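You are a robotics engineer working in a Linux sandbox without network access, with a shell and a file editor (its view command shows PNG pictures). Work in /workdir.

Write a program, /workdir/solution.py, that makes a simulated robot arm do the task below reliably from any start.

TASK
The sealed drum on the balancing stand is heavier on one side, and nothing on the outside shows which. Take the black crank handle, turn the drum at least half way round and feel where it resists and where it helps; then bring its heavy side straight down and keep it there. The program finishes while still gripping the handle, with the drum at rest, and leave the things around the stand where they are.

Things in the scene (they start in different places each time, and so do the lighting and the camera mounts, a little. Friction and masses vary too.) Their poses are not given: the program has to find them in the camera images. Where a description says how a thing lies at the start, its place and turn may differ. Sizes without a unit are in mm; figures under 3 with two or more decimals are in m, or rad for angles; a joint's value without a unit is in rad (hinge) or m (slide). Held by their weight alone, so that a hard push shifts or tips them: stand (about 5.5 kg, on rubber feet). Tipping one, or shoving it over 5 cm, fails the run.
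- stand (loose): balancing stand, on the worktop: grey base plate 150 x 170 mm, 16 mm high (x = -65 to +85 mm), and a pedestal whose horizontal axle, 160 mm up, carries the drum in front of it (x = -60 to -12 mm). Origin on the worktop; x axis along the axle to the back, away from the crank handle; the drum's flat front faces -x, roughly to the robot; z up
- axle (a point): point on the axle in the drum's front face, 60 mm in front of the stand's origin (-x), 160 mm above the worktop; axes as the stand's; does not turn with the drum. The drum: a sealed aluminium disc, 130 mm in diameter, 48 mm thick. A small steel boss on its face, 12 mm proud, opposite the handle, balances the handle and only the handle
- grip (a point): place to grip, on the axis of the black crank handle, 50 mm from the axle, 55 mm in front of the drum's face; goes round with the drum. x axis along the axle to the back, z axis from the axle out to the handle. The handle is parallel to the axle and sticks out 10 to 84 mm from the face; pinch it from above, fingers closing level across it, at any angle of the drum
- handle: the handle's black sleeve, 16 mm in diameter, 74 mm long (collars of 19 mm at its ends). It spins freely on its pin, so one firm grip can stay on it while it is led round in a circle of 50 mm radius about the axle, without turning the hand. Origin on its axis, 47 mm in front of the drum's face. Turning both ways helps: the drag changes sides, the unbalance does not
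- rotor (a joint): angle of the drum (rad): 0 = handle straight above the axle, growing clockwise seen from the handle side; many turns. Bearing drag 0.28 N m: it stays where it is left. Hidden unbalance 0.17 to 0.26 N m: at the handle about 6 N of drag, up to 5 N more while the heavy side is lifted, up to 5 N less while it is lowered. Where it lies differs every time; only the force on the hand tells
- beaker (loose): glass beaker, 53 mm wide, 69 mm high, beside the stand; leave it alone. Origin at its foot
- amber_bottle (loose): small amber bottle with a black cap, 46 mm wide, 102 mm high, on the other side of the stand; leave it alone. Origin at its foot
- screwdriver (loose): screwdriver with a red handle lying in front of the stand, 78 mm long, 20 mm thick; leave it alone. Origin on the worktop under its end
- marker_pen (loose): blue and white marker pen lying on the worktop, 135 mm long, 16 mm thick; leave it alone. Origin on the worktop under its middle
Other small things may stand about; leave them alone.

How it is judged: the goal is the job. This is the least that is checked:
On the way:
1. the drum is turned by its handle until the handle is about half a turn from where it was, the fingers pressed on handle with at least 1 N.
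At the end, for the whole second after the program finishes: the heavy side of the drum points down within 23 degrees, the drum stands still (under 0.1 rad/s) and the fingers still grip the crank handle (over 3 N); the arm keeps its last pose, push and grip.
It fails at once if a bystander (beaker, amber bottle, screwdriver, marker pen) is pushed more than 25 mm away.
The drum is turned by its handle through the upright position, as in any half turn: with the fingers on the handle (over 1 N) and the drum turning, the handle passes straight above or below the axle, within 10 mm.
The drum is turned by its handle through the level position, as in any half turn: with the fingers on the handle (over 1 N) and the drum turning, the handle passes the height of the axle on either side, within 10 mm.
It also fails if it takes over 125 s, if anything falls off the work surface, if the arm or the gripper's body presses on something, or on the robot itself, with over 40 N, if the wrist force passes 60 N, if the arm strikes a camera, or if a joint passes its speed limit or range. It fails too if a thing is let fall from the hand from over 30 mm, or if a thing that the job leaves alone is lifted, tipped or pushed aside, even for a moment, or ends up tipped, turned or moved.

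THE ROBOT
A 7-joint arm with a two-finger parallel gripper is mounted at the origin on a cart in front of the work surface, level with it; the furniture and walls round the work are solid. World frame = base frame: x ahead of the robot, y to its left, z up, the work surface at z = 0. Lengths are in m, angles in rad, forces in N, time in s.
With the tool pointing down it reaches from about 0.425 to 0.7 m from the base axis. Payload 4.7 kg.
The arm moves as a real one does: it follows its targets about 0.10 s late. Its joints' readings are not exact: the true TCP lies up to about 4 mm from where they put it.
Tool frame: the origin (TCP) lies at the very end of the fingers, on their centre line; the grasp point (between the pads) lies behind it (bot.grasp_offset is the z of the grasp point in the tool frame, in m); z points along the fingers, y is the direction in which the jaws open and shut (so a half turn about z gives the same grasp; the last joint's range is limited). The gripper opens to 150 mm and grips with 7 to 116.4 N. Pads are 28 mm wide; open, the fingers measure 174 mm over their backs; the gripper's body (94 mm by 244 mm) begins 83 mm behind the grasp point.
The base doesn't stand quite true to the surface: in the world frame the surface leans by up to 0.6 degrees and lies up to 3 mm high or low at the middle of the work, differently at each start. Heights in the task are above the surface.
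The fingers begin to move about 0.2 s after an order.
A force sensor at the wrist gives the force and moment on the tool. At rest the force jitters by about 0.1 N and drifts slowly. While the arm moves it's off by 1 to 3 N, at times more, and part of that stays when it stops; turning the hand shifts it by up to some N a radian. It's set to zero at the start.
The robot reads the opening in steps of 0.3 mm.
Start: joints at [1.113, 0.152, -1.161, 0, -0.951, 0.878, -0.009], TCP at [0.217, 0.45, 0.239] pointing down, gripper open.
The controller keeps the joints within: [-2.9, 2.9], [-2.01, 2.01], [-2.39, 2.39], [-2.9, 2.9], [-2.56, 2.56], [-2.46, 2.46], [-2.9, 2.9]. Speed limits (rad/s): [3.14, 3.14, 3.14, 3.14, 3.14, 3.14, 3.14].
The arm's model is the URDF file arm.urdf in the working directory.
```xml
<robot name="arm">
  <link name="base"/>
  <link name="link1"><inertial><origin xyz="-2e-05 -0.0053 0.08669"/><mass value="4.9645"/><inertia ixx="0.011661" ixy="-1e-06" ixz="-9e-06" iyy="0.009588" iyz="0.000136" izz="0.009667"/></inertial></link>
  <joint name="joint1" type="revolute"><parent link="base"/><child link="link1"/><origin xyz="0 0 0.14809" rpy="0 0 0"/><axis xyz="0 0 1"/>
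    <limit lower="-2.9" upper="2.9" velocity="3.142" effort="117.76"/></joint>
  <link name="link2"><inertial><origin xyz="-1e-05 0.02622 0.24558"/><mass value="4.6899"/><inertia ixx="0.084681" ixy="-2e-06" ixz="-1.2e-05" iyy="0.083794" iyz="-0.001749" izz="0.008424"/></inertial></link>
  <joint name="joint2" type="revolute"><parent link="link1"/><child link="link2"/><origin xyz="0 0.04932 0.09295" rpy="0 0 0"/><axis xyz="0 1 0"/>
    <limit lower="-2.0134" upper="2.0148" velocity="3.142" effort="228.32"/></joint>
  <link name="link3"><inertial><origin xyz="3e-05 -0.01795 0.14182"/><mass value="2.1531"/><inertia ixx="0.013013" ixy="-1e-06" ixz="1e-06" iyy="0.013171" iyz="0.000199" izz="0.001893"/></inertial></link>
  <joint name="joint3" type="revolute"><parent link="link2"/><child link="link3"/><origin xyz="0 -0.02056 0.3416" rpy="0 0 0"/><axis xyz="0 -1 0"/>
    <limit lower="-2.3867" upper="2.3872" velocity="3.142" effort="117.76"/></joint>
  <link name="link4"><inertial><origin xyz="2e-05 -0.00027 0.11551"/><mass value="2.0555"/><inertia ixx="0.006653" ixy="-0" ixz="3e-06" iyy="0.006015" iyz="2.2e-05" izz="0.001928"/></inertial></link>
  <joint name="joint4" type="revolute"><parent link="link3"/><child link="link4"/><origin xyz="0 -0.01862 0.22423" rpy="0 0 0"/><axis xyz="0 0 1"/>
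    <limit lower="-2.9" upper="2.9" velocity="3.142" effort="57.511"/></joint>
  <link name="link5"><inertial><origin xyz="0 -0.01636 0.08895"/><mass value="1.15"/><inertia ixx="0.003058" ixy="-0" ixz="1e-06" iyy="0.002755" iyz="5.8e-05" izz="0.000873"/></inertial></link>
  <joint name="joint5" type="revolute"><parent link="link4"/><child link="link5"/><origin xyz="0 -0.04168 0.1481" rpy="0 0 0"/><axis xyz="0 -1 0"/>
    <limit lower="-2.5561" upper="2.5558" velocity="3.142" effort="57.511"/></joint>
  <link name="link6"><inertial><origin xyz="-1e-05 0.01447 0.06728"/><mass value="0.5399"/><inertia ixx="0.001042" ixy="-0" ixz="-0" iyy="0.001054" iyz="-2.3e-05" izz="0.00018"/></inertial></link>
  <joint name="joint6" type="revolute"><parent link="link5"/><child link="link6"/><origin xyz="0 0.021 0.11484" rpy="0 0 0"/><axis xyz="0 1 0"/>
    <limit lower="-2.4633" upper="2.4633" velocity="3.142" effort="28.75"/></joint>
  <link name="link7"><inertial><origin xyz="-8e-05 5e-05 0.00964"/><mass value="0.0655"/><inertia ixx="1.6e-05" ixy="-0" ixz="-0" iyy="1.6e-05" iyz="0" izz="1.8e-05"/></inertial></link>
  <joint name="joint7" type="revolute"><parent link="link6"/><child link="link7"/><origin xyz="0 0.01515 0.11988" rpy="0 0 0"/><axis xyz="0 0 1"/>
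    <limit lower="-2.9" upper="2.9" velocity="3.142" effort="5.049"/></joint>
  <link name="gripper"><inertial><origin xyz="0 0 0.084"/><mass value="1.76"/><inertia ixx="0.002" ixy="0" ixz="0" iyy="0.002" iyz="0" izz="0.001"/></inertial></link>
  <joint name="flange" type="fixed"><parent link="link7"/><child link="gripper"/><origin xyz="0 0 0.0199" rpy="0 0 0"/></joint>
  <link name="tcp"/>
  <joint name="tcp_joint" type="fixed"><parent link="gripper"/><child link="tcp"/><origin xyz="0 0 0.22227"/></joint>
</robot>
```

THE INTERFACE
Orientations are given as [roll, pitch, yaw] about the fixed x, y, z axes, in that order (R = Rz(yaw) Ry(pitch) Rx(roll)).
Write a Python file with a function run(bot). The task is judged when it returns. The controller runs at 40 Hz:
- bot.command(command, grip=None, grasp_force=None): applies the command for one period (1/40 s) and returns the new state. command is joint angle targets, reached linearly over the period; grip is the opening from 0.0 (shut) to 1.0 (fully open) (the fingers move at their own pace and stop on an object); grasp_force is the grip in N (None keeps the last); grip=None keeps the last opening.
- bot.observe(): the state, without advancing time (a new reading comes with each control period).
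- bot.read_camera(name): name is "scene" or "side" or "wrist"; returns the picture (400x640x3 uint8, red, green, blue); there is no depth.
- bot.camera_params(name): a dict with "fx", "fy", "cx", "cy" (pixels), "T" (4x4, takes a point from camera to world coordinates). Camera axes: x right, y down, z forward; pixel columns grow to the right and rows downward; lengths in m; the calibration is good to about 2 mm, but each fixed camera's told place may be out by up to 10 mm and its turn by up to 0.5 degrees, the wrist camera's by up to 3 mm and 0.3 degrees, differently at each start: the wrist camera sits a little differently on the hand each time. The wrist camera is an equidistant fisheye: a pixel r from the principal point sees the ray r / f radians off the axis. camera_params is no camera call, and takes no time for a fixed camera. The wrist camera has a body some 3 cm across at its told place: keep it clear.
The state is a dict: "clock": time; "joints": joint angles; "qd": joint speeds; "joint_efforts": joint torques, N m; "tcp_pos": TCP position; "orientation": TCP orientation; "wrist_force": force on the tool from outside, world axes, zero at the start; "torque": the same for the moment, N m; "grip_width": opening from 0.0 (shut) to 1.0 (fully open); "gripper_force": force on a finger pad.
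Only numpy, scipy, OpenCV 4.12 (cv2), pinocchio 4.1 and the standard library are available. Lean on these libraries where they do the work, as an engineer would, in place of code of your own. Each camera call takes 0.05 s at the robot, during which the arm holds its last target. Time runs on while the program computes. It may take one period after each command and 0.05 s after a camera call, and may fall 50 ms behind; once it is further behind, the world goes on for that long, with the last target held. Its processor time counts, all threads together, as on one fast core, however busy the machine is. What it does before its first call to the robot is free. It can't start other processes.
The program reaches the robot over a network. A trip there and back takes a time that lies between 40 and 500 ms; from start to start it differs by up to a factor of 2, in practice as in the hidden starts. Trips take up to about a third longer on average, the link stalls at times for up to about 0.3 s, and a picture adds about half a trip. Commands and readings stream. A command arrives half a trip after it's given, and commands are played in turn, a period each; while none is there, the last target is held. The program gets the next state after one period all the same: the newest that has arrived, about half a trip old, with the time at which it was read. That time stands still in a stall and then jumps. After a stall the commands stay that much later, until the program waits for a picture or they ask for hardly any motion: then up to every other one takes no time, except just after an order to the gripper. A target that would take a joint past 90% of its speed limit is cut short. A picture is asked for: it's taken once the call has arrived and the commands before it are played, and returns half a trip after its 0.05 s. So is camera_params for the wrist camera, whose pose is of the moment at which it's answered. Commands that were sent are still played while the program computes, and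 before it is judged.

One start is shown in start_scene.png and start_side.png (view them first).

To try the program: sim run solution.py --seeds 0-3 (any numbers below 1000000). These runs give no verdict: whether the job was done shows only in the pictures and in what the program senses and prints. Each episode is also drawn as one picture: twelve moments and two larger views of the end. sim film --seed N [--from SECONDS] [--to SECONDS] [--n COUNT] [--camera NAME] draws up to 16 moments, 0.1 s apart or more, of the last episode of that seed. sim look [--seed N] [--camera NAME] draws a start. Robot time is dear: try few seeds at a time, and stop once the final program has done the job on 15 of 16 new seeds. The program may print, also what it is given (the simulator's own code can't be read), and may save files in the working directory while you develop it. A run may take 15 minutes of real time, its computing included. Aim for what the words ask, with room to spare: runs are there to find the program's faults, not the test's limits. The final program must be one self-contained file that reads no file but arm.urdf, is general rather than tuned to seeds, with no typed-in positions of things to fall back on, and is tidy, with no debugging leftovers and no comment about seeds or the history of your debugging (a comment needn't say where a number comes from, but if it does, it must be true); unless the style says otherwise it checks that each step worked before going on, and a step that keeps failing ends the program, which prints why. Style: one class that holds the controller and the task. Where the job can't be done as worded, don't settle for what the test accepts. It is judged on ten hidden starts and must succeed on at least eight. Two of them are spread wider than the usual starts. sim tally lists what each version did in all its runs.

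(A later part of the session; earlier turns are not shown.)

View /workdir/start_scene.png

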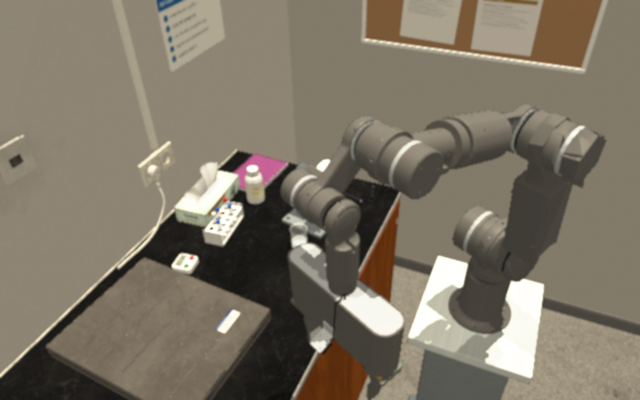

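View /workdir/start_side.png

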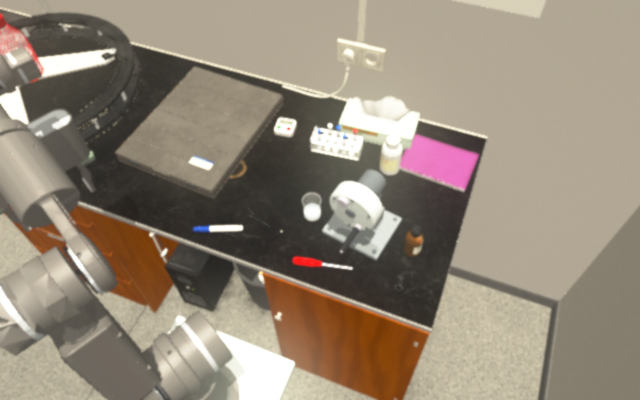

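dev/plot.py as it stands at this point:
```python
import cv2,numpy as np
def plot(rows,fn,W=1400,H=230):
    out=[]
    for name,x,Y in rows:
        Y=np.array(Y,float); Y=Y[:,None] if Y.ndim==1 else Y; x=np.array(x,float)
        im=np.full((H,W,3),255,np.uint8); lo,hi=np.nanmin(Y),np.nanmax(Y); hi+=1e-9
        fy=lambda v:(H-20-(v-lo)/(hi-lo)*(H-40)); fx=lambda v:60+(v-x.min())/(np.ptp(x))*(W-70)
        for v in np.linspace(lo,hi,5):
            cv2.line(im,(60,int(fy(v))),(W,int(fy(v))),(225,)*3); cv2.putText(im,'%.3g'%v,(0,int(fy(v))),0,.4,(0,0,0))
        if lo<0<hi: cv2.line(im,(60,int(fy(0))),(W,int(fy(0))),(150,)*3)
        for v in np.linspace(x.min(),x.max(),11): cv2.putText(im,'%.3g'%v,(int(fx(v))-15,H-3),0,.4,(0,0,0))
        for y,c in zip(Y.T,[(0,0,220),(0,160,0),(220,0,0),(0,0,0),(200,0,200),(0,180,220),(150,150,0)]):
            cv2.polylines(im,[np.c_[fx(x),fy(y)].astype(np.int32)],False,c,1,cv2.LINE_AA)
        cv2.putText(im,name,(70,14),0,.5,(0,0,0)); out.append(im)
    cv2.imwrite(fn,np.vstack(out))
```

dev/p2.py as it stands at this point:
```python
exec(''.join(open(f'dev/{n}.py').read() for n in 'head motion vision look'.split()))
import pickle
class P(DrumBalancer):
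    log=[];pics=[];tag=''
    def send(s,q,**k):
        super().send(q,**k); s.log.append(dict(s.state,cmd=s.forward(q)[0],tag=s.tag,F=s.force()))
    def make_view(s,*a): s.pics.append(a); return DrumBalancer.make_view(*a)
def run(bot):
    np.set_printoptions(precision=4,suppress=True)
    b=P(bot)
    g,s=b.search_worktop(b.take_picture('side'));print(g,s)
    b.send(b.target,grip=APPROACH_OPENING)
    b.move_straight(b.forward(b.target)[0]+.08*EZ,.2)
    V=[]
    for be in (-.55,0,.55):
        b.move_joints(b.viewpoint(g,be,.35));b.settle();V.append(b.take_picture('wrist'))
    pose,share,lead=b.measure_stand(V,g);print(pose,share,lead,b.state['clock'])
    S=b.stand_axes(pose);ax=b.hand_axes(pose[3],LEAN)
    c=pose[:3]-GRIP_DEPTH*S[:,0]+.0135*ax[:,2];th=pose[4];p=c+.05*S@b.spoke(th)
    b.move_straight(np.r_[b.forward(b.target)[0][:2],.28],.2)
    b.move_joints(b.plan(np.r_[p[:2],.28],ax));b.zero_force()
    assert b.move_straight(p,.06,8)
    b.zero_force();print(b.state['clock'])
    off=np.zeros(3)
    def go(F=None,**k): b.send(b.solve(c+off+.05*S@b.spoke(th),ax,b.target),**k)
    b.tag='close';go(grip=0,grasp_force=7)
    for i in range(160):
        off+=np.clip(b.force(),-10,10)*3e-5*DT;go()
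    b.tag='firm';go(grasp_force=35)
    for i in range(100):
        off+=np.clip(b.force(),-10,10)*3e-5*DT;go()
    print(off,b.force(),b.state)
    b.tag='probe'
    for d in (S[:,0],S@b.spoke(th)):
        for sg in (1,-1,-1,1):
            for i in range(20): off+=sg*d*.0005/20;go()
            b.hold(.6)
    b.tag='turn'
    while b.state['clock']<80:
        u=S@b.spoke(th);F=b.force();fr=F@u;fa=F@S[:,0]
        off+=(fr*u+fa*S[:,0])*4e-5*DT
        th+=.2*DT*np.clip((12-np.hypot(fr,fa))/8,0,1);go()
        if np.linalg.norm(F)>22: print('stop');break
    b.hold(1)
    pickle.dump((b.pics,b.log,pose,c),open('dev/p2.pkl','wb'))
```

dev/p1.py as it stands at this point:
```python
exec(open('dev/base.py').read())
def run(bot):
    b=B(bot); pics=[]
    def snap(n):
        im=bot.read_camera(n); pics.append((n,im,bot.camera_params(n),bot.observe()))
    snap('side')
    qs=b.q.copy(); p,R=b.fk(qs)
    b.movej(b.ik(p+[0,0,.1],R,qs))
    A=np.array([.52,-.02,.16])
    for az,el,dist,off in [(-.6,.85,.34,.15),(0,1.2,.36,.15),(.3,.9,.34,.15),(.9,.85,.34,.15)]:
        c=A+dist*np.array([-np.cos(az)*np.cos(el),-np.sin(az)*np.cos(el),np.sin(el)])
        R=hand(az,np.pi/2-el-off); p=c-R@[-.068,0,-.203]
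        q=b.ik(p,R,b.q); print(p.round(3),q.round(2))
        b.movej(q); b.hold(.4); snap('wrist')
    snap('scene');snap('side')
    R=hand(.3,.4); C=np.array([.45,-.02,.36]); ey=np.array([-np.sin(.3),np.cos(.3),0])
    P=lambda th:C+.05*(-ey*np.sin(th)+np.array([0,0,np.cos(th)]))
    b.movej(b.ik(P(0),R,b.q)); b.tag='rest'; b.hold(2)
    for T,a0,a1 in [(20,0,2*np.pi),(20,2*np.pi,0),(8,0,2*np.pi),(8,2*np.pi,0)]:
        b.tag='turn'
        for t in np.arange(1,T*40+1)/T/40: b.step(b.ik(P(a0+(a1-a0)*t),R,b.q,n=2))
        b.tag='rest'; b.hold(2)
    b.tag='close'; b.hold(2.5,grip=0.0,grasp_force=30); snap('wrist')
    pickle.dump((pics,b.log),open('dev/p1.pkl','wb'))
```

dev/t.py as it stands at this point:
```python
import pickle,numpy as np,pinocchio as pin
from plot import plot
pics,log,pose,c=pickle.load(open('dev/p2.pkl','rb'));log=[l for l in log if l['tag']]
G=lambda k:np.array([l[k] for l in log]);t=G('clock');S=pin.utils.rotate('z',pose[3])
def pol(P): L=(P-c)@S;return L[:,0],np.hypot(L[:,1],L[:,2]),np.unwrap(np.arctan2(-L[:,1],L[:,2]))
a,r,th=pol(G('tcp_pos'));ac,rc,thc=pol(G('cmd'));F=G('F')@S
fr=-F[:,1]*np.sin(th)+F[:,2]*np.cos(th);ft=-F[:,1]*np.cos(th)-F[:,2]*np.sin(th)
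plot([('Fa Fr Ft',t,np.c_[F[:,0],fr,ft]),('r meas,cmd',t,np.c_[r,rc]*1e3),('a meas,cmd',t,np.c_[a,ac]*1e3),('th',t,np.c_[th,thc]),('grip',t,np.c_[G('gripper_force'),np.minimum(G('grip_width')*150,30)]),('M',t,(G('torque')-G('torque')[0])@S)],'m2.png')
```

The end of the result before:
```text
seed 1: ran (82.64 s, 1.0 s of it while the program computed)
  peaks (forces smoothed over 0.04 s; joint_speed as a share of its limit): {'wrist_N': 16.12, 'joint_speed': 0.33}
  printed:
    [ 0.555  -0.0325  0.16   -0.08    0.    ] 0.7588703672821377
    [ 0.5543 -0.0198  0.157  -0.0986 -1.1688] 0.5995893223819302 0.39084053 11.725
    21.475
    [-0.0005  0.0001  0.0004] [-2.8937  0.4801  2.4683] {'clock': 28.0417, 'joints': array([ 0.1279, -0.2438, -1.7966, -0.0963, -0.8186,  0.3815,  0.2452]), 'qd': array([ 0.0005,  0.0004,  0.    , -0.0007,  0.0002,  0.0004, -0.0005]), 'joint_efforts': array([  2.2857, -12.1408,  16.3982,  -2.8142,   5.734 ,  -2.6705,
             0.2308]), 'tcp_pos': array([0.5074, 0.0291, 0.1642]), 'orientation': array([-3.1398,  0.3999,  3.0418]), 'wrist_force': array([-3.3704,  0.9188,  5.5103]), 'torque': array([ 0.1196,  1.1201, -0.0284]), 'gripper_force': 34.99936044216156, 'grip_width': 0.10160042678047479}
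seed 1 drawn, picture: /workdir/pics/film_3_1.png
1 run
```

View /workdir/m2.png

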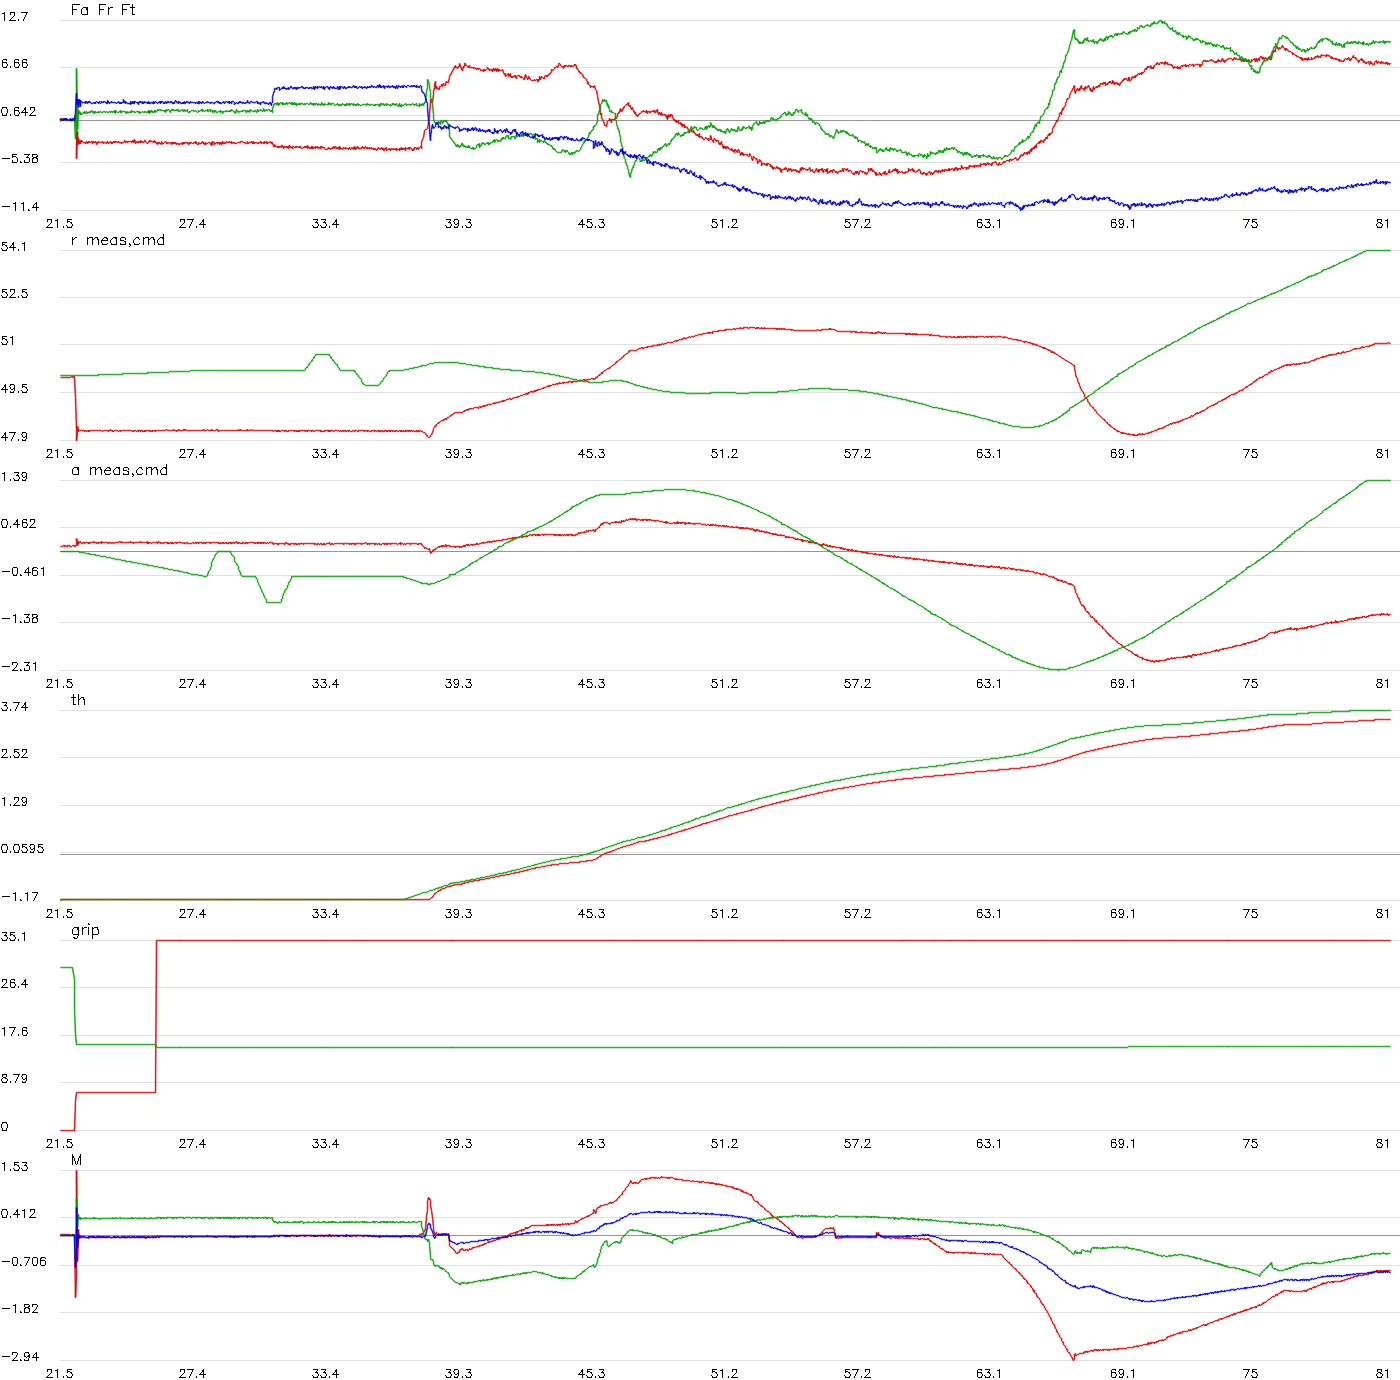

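```bash
cd /workdir; cat > dev/t.py <<'E'
import pickle,numpy as np,pinocchio as pin
from plot import plot
pics,log,pose,c=pickle.load(open('dev/p2.pkl','rb'));full=log;log=[l for l in log if 11<l['clock']<24]
G=lambda k:np.array([l[k] for l in log]);t=G('clock');S=pin.utils.rotate('z',pose[3])
rows=[('F',t,G('wrist_force')),('M',t,G('torque')),('z',t,G('tcp_pos')[:,2])]
log=[l for l in full if l['clock']>35];t=G('clock')
rows+=[('ori',t,np.unwrap(G('orientation'),axis=0)-G('orientation')[0]),('F stand',t,G('F')@S),('eff',t,G('joint_efforts')-G('joint_efforts')[0])]
plot(rows,'m2.png')
E
python dev/t.py
```

View /workdir/m2.png

View /workdir/pics/film_3_1.png

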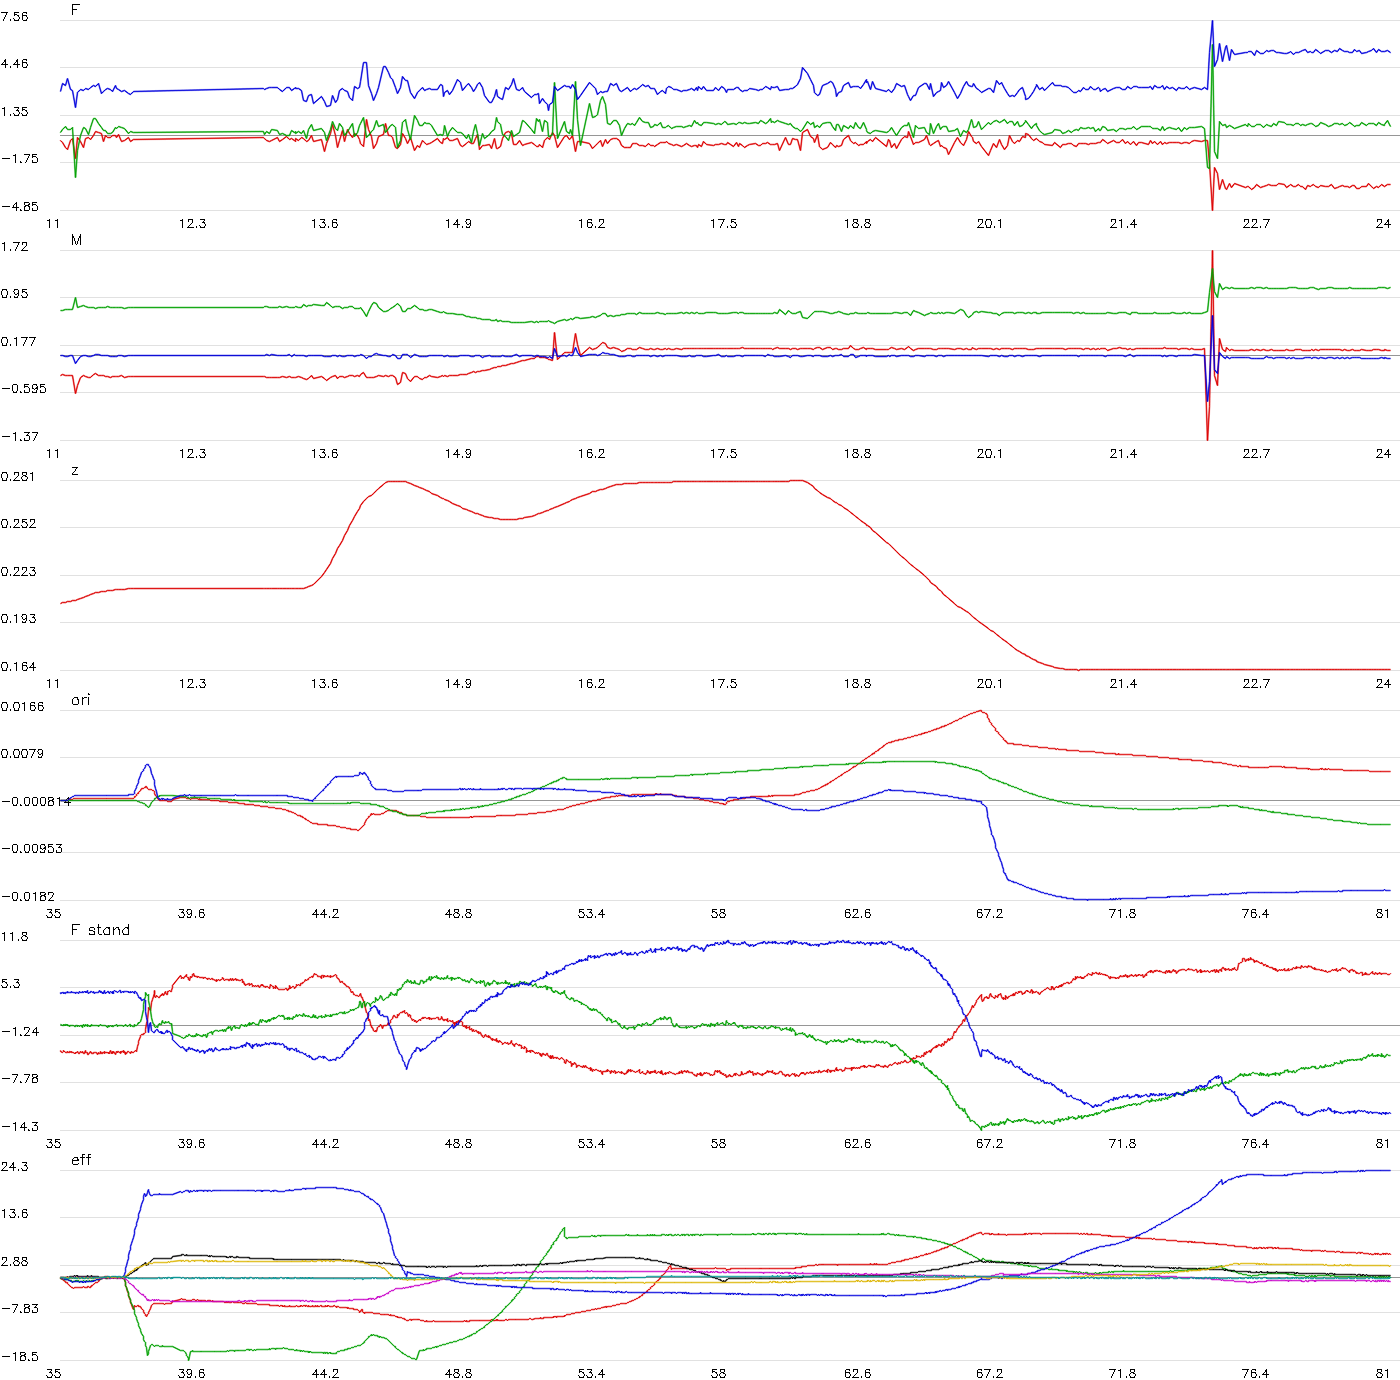

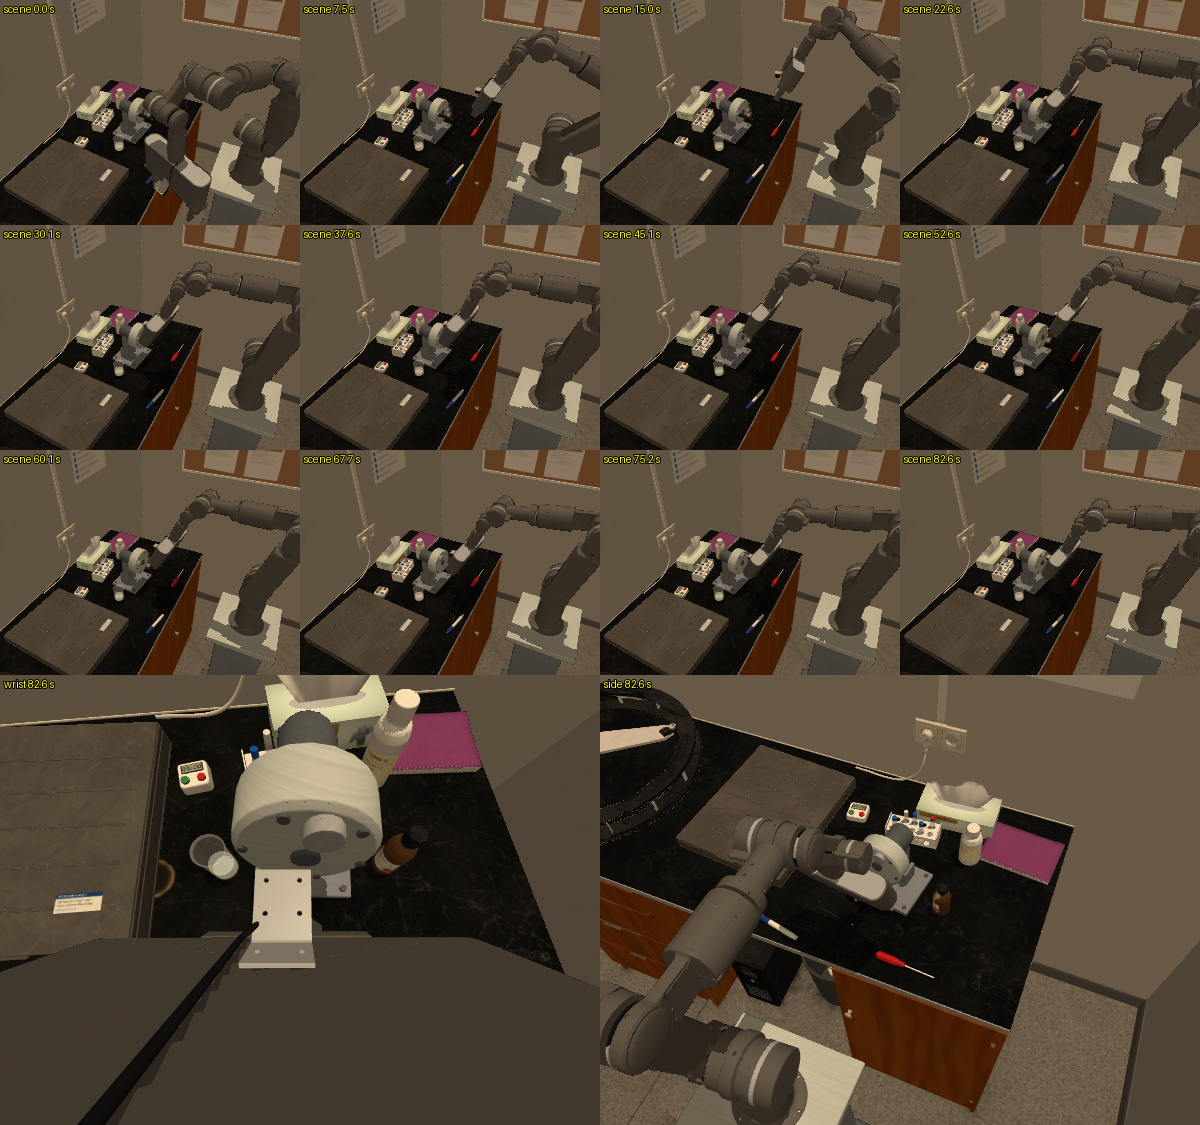

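```bash
cd /workdir; cat > dev/t.py <<'E'
import pickle
from plot import plot
exec(''.join(open(f'dev/{n}.py').read() for n in 'head motion vision look'.split()))
np.set_printoptions(precision=4,suppress=True,linewidth=200)
class Bt:
    def observe(s): return {'joints':np.zeros(7)}
b=DrumBalancer(Bt())
pics,log,pose,c=pickle.load(open('dev/p2.pkl','rb'));log=[l for l in log if l['tag']]
G=lambda k:np.array([l[k] for l in log]);t=G('clock');S=pin.utils.rotate('z',pose[3])
ax=b.hand_axes(pose[3],LEAN);q=log[0]['joints'].copy();Q=[]
for p in G('cmd'): q=b.solve(p,ax,q);Q.append(q)
Q=np.array(Q);qm=G('joints');F=G('F');M=G('torque')-G('torque')[:10].mean(0)
# where is the moment taken?
L=np.linalg.lstsq(np.vstack([-pin.skew(f) for f in F]),M.ravel(),rcond=None)[0];print('lever in tool',L@ax)
tau=[];tau0=[]
for q,f,m in zip(qm,F,M):
    J=pin.computeFrameJacobian(b.model,b.data,q,b.tcp,pin.LOCAL_WORLD_ALIGNED);tau.append(J.T@np.r_[f,m-np.cross(ax[:,2]*.222,f)])
tau=np.array(tau)
k=16;e=np.zeros_like(Q);e[k:]=qm[k:]-Q[:-k]
from scipy.ndimage import gaussian_filter1d as gf
qd=gf(np.gradient(Q,axis=0)*40,8,axis=0)
plot([(f'j{j+1} err mrad, tau, cmd vel*100',t,np.c_[e[:,j]*1e3,tau[:,j],qd[:,j]*100]) for j in range(7)],'m2.png',H=200)
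E
python dev/t.py
```

View /workdir/m2.png

```text
lever in tool [-0.0077  0.0044  0.2321]
```

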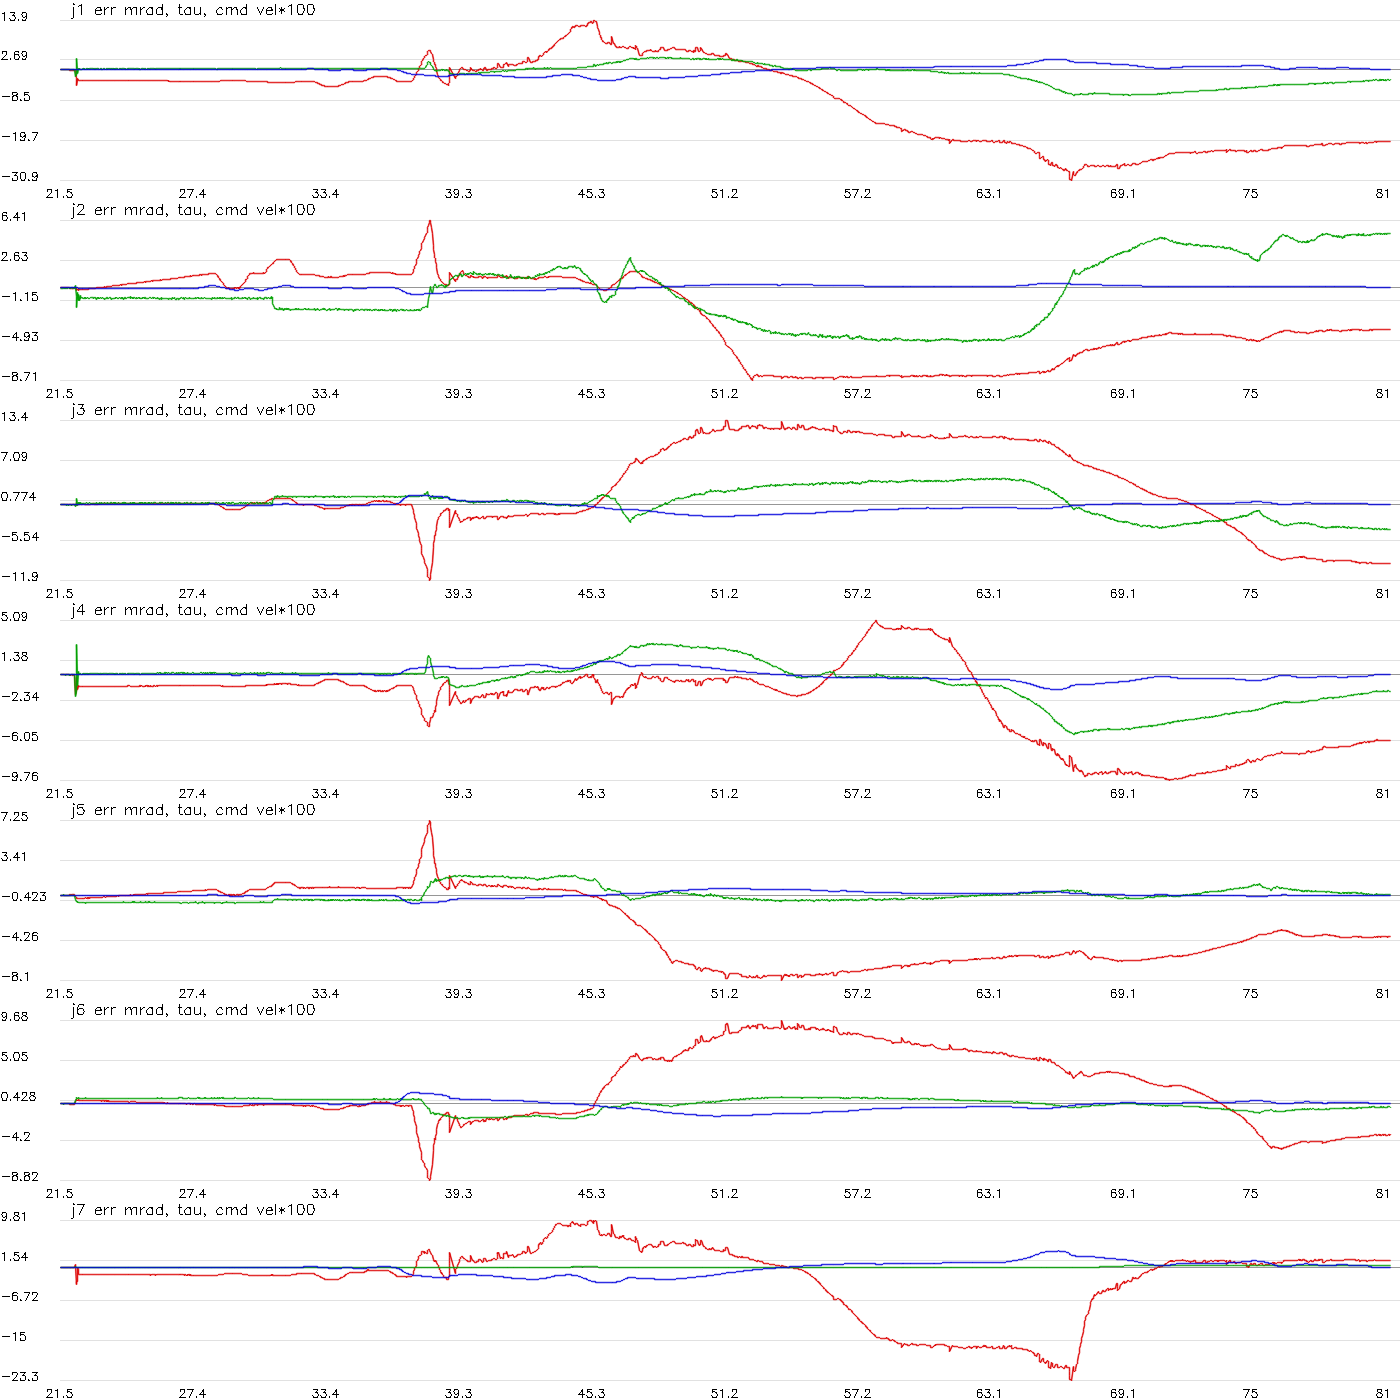

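```bash
cd /workdir; cat > dev/t2.py <<'E'
exec(open('dev/t.py').read().split('k=16')[0])
def ana(t,Q,qm,eff,tau,k,fn):
    # command as played, by state clock
    tc=np.arange(len(t))/40; off=np.median(t-tc)
    e=np.array([np.interp(t-off-k,tc,Q[:,j]) for j in range(7)]).T-qm
    g=np.array([pin.computeGeneralizedGravity(b.model,b.data,q).copy() for q in qm])
    from scipy.ndimage import gaussian_filter1d as gf
    v=gf(np.gradient(qm,axis=0)*40,4,axis=0)
    plot([(f'j{j+1} cmd-q mrad, eff-g, eff-g+ext, vel*100',t,np.c_[e[:,j]*1e3,(eff-g)[:,j],(eff-g+tau)[:,j],v[:,j]*100]) for j in range(7)],fn,H=200)
ana(t,Q,qm,G('joint_efforts'),tau,.4,'m.png')
_,log=pickle.load(open('dev/p1.pkl','rb'));log=[l for l in log if 20<l['clock']<66]
ana(G('clock'),G('cmd'),G('joints'),G('joint_efforts'),0,.5,'m2.png')
E
python dev/t2.py
```

View /workdir/m.png

View /workdir/m2.png

```text
lever in tool [-0.0077  0.0044  0.2321]
```

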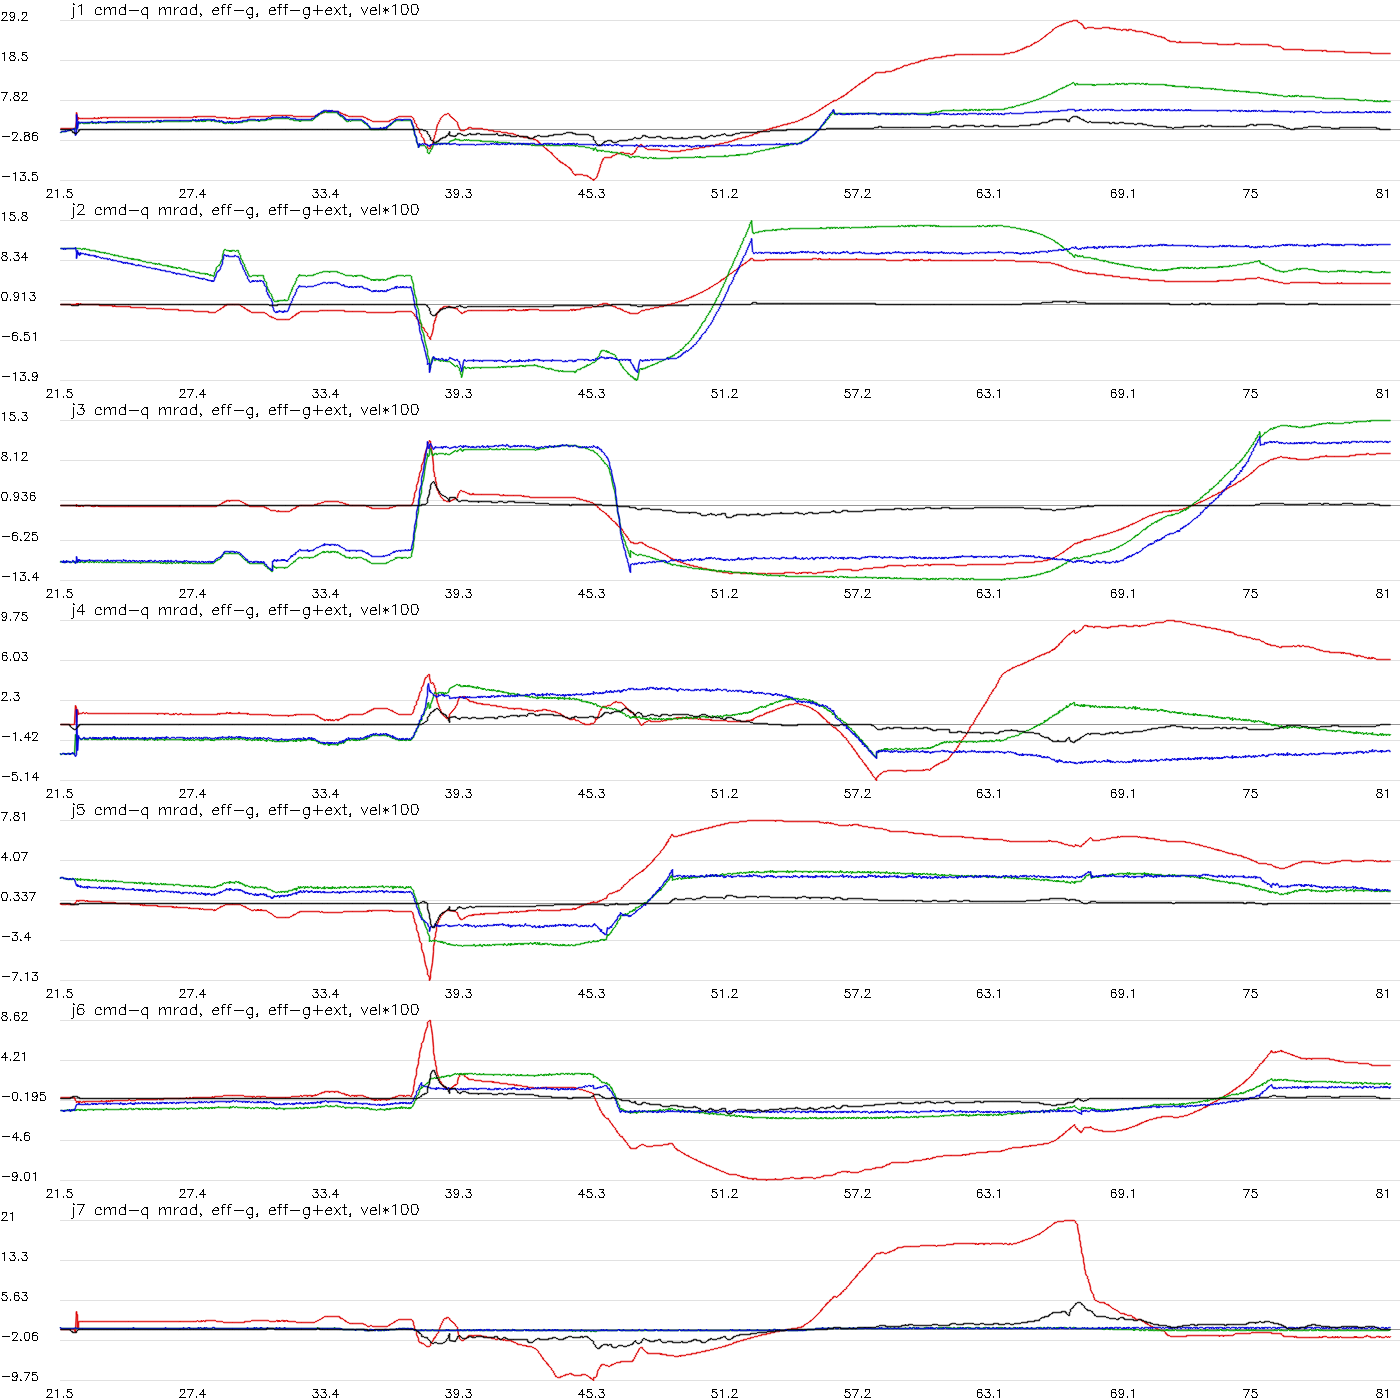

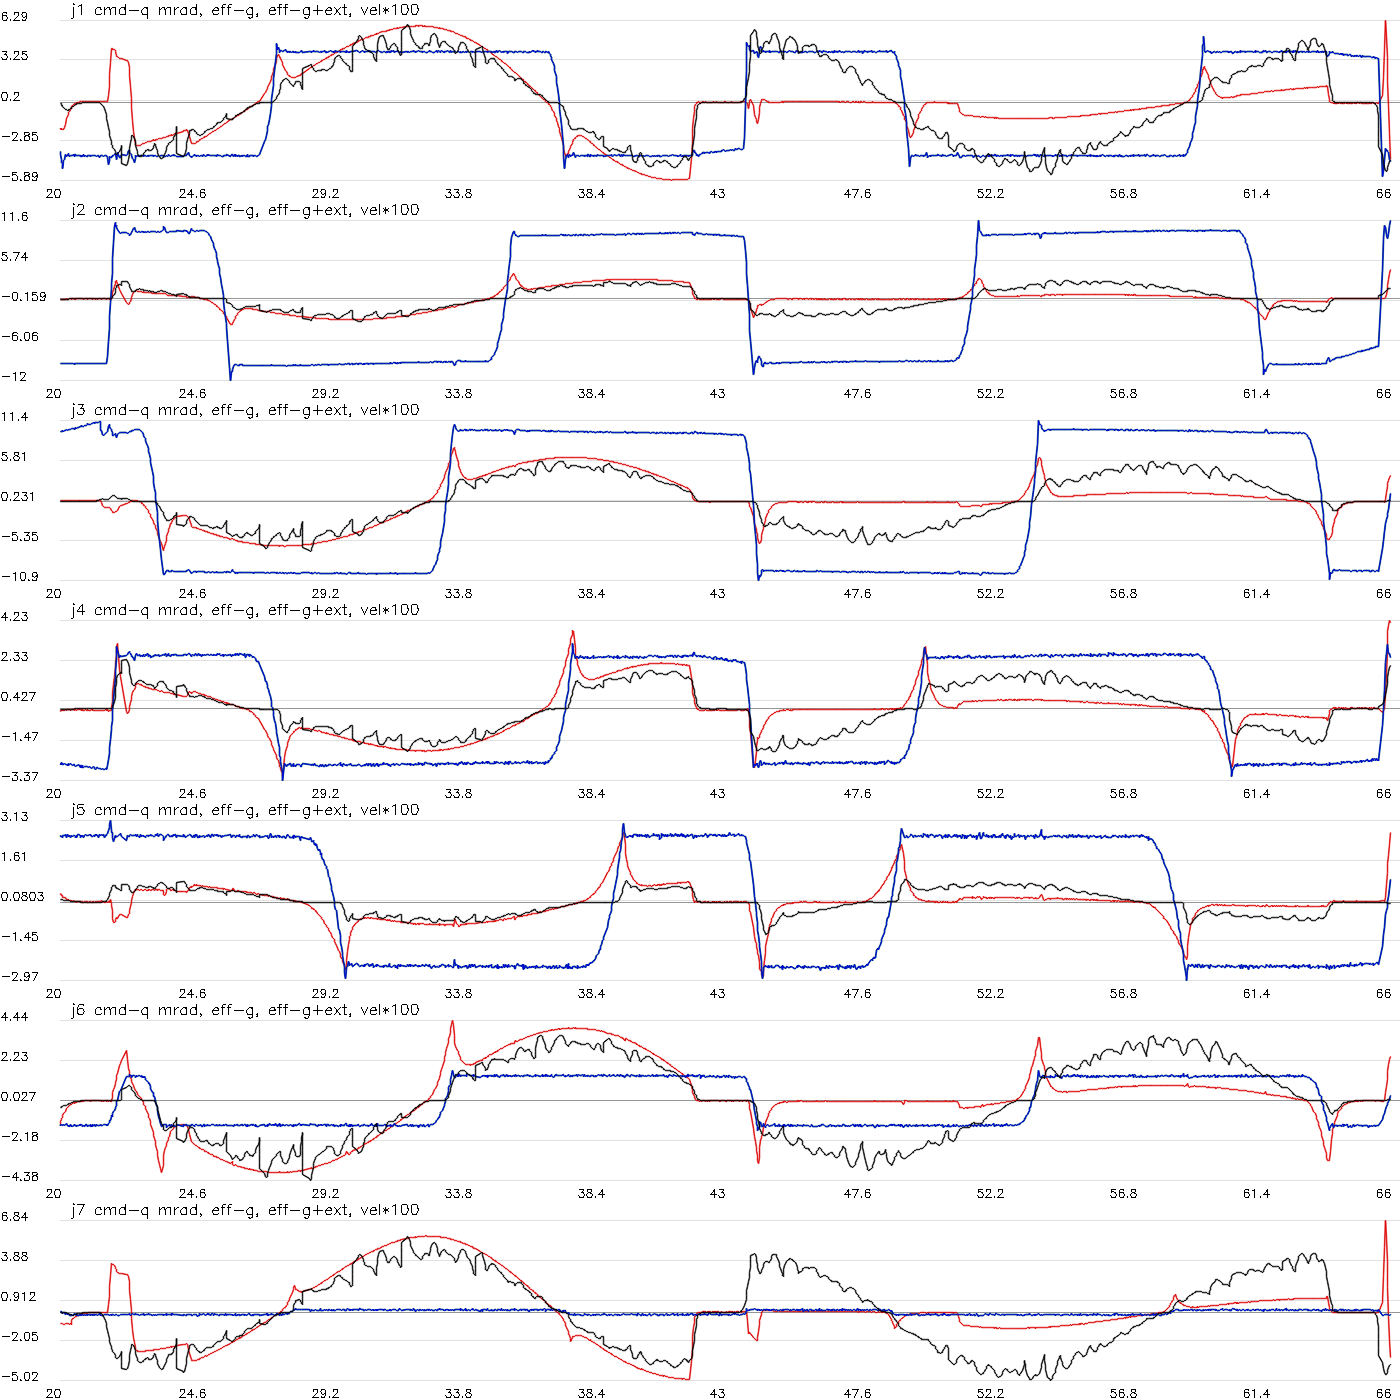

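```bash
cd /workdir; cat > dev/p3.py <<'E'
exec(open('dev/p2.py').read().split('def run')[0])
def run(bot):
    np.set_printoptions(precision=4,suppress=True)
    b=P(bot)
    g,s=b.search_worktop(b.take_picture('side'));print(g,s)
    b.send(b.target,grip=APPROACH_OPENING)
    b.move_straight(b.forward(b.target)[0]+.08*EZ,.2)
    V=[]
    for be in (-.55,0,.55):
        b.move_joints(b.viewpoint(g,be,.35));b.settle();V.append(b.take_picture('wrist'))
    pose,share,lead=b.measure_stand(V,g);print(pose,share,lead,b.state['clock'])
    S=b.stand_axes(pose);ax=b.hand_axes(pose[3],LEAN)
    c=pose[:3]-GRIP_DEPTH*S[:,0]+.0135*ax[:,2];th=pose[4];p=c+.05*S@b.spoke(th)
    b.move_straight(np.r_[b.forward(b.target)[0][:2],.28],.2)
    b.move_joints(b.plan(np.r_[p[:2],.28],ax));b.zero_force()
    assert b.move_straight(p,.06,8)
    b.zero_force();print(b.state['clock'])
    b.tag='close';b.hold(1.5,grip=0,grasp_force=7);b.hold(.7,grasp_force=35)
    off=np.zeros(3);qn=b.target.copy();ff=np.zeros(7);Ff=np.zeros(3);w=0
    E=np.array([3.3,3.4,4.3,2.7,2.7,2.4,0])*1e-3
    for k,(d,useff) in enumerate([(1,1),(-1,1),(1,0),(-1,0)]):
        b.tag=f'turn{k}';th0=th
        while d*(th-th0)<6.6 and b.state['clock']<115:
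            L=(b.state['tcp_pos']-c)@S;u=S@b.spoke(np.arctan2(-L[1],L[2]))
            Ff+=.25*(b.force()-Ff);Fo=(Ff@u)*u+(Ff@S[:,0])*S[:,0]
            off+=Fo*2.2e-4*DT
            wt=d*.38*np.clip((12-np.linalg.norm(Fo))/7,0.1,1);w+=np.clip(wt-w,-.5*DT,.5*DT);th+=w*DT
            qn=b.solve(c+off+Fo*6e-5+.05*S@b.spoke(th),ax,qn)
            qd=b.solve(b.forward(qn)[0]+1e-3*S@b.spoke(th+np.pi/2),ax,qn)-qn
            ff+=.15*(useff*E*np.tanh(qd*50*w/.001)-ff)
            b.send(qn+ff);b.log[-1].update(off=off.copy())
            if np.linalg.norm(Ff)>25: print('stop');break
    b.tag='end';b.hold(1);b.hold(2,grip=.3);print(np.mean([s['wrist_force'] for s in b.hold(1)],0)-b.force_zero)
    pickle.dump((b.pics,b.log,pose,c),open('dev/p2.pkl','wb'))
E
cp dev/p2.pkl dev/s1.pkl; sim run dev/p3.py --seeds 2
cat > dev/t3.py <<'E'
import pickle,numpy as np,pinocchio as pin
from plot import plot
pics,log,pose,c=pickle.load(open('dev/p2.pkl','rb'));log=[l for l in log if l['tag']]
G=lambda k:np.array([l[k] for l in log]);t=G('clock');S=pin.utils.rotate('z',pose[3])
def pol(P): L=(P-c)@S;return L[:,0],np.hypot(L[:,1],L[:,2]),np.unwrap(np.arctan2(-L[:,1],L[:,2]))
a,r,th=pol(G('tcp_pos'));ac,rc,thc=pol(G('cmd'));F=G('F')@S
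fr=-F[:,1]*np.sin(th)+F[:,2]*np.cos(th);ft=-F[:,1]*np.cos(th)-F[:,2]*np.sin(th)
off=np.array([l.get('off',np.zeros(3)) for l in log])@S
plot([('Fa Fr Ft',t,np.c_[F[:,0],fr,ft]),('r meas,cmd',t,np.c_[r,rc]*1e3),('a meas,cmd',t,np.c_[a,ac]*1e3),('th',t,np.c_[th,thc]),('off',t,off*1e3),('F',t,F)],'m2.png')
tag=G('tag')
for k in range(4):
    m=np.where(tag==f'turn{k}')[0][100:]
    if len(m)<50: continue
    X=np.c_[np.sin(th[m]),np.cos(th[m]),np.ones(len(m))];x=np.linalg.lstsq(X,ft[m],rcond=None)[0]
    print(k,x,np.hypot(*x[:2]),np.degrees(np.arctan2(x[1],x[0])),(X@x-ft[m]).std(),'rms',fr[m].std(),F[m,0].std(),np.linalg.lstsq(X,r[m]*1e3,rcond=None)[0])
E
python dev/t3.py
```

View /workdir/m2.png

```text
seed 2: ran (120.53 s, 1.43 s of it while the program computed)
  peaks (forces smoothed over 0.04 s; joint_speed as a share of its limit): {'wrist_N': 20.84, 'joint_speed': 0.32}
  printed:
    [ 0.58   -0.1325  0.16   -0.2     0.    ] 0.6280212132323548
    [ 0.5668 -0.1418  0.1558 -0.2535  0.6312] 0.6619433198380567 0.5041337 11.0833
    19.8917
    [-0.3354  0.2165 -0.079 ]
seed 2 drawn, picture: /workdir/pics/film_4_2.png
1 run
0 [-0.44624842 -3.56901732 -5.76298997] 3.5968072380916074 -97.12693299757143 0.30202040392214224 rms 3.2975874895771726 3.5266579546107057 [-1.42488009  0.82048445 50.23915633]
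1 [-0.35004975 -3.99176981  5.65253887] 4.007088853539835 -95.01161111958825 0.3748189557427262 rms 5.6798127639140885 4.165975536030017 [ 2.88000908  0.14310389 49.75532196]
2 [-0.7572344  -3.24177149 -5.54730801] 3.3290368498555893 -103.14778376353104 0.47068908008276206 rms 5.007333652862999 4.344409988554008 [ 2.44285286  0.62118966 50.16694621]
3 [-0.51685912 -3.98087745  5.54988186] 4.014290551935416 -97.39764206632464 0.30123153133876 rms 4.788599791116716 3.0486623652610976 [ 2.83043871  0.1586175  49.72074035]
```

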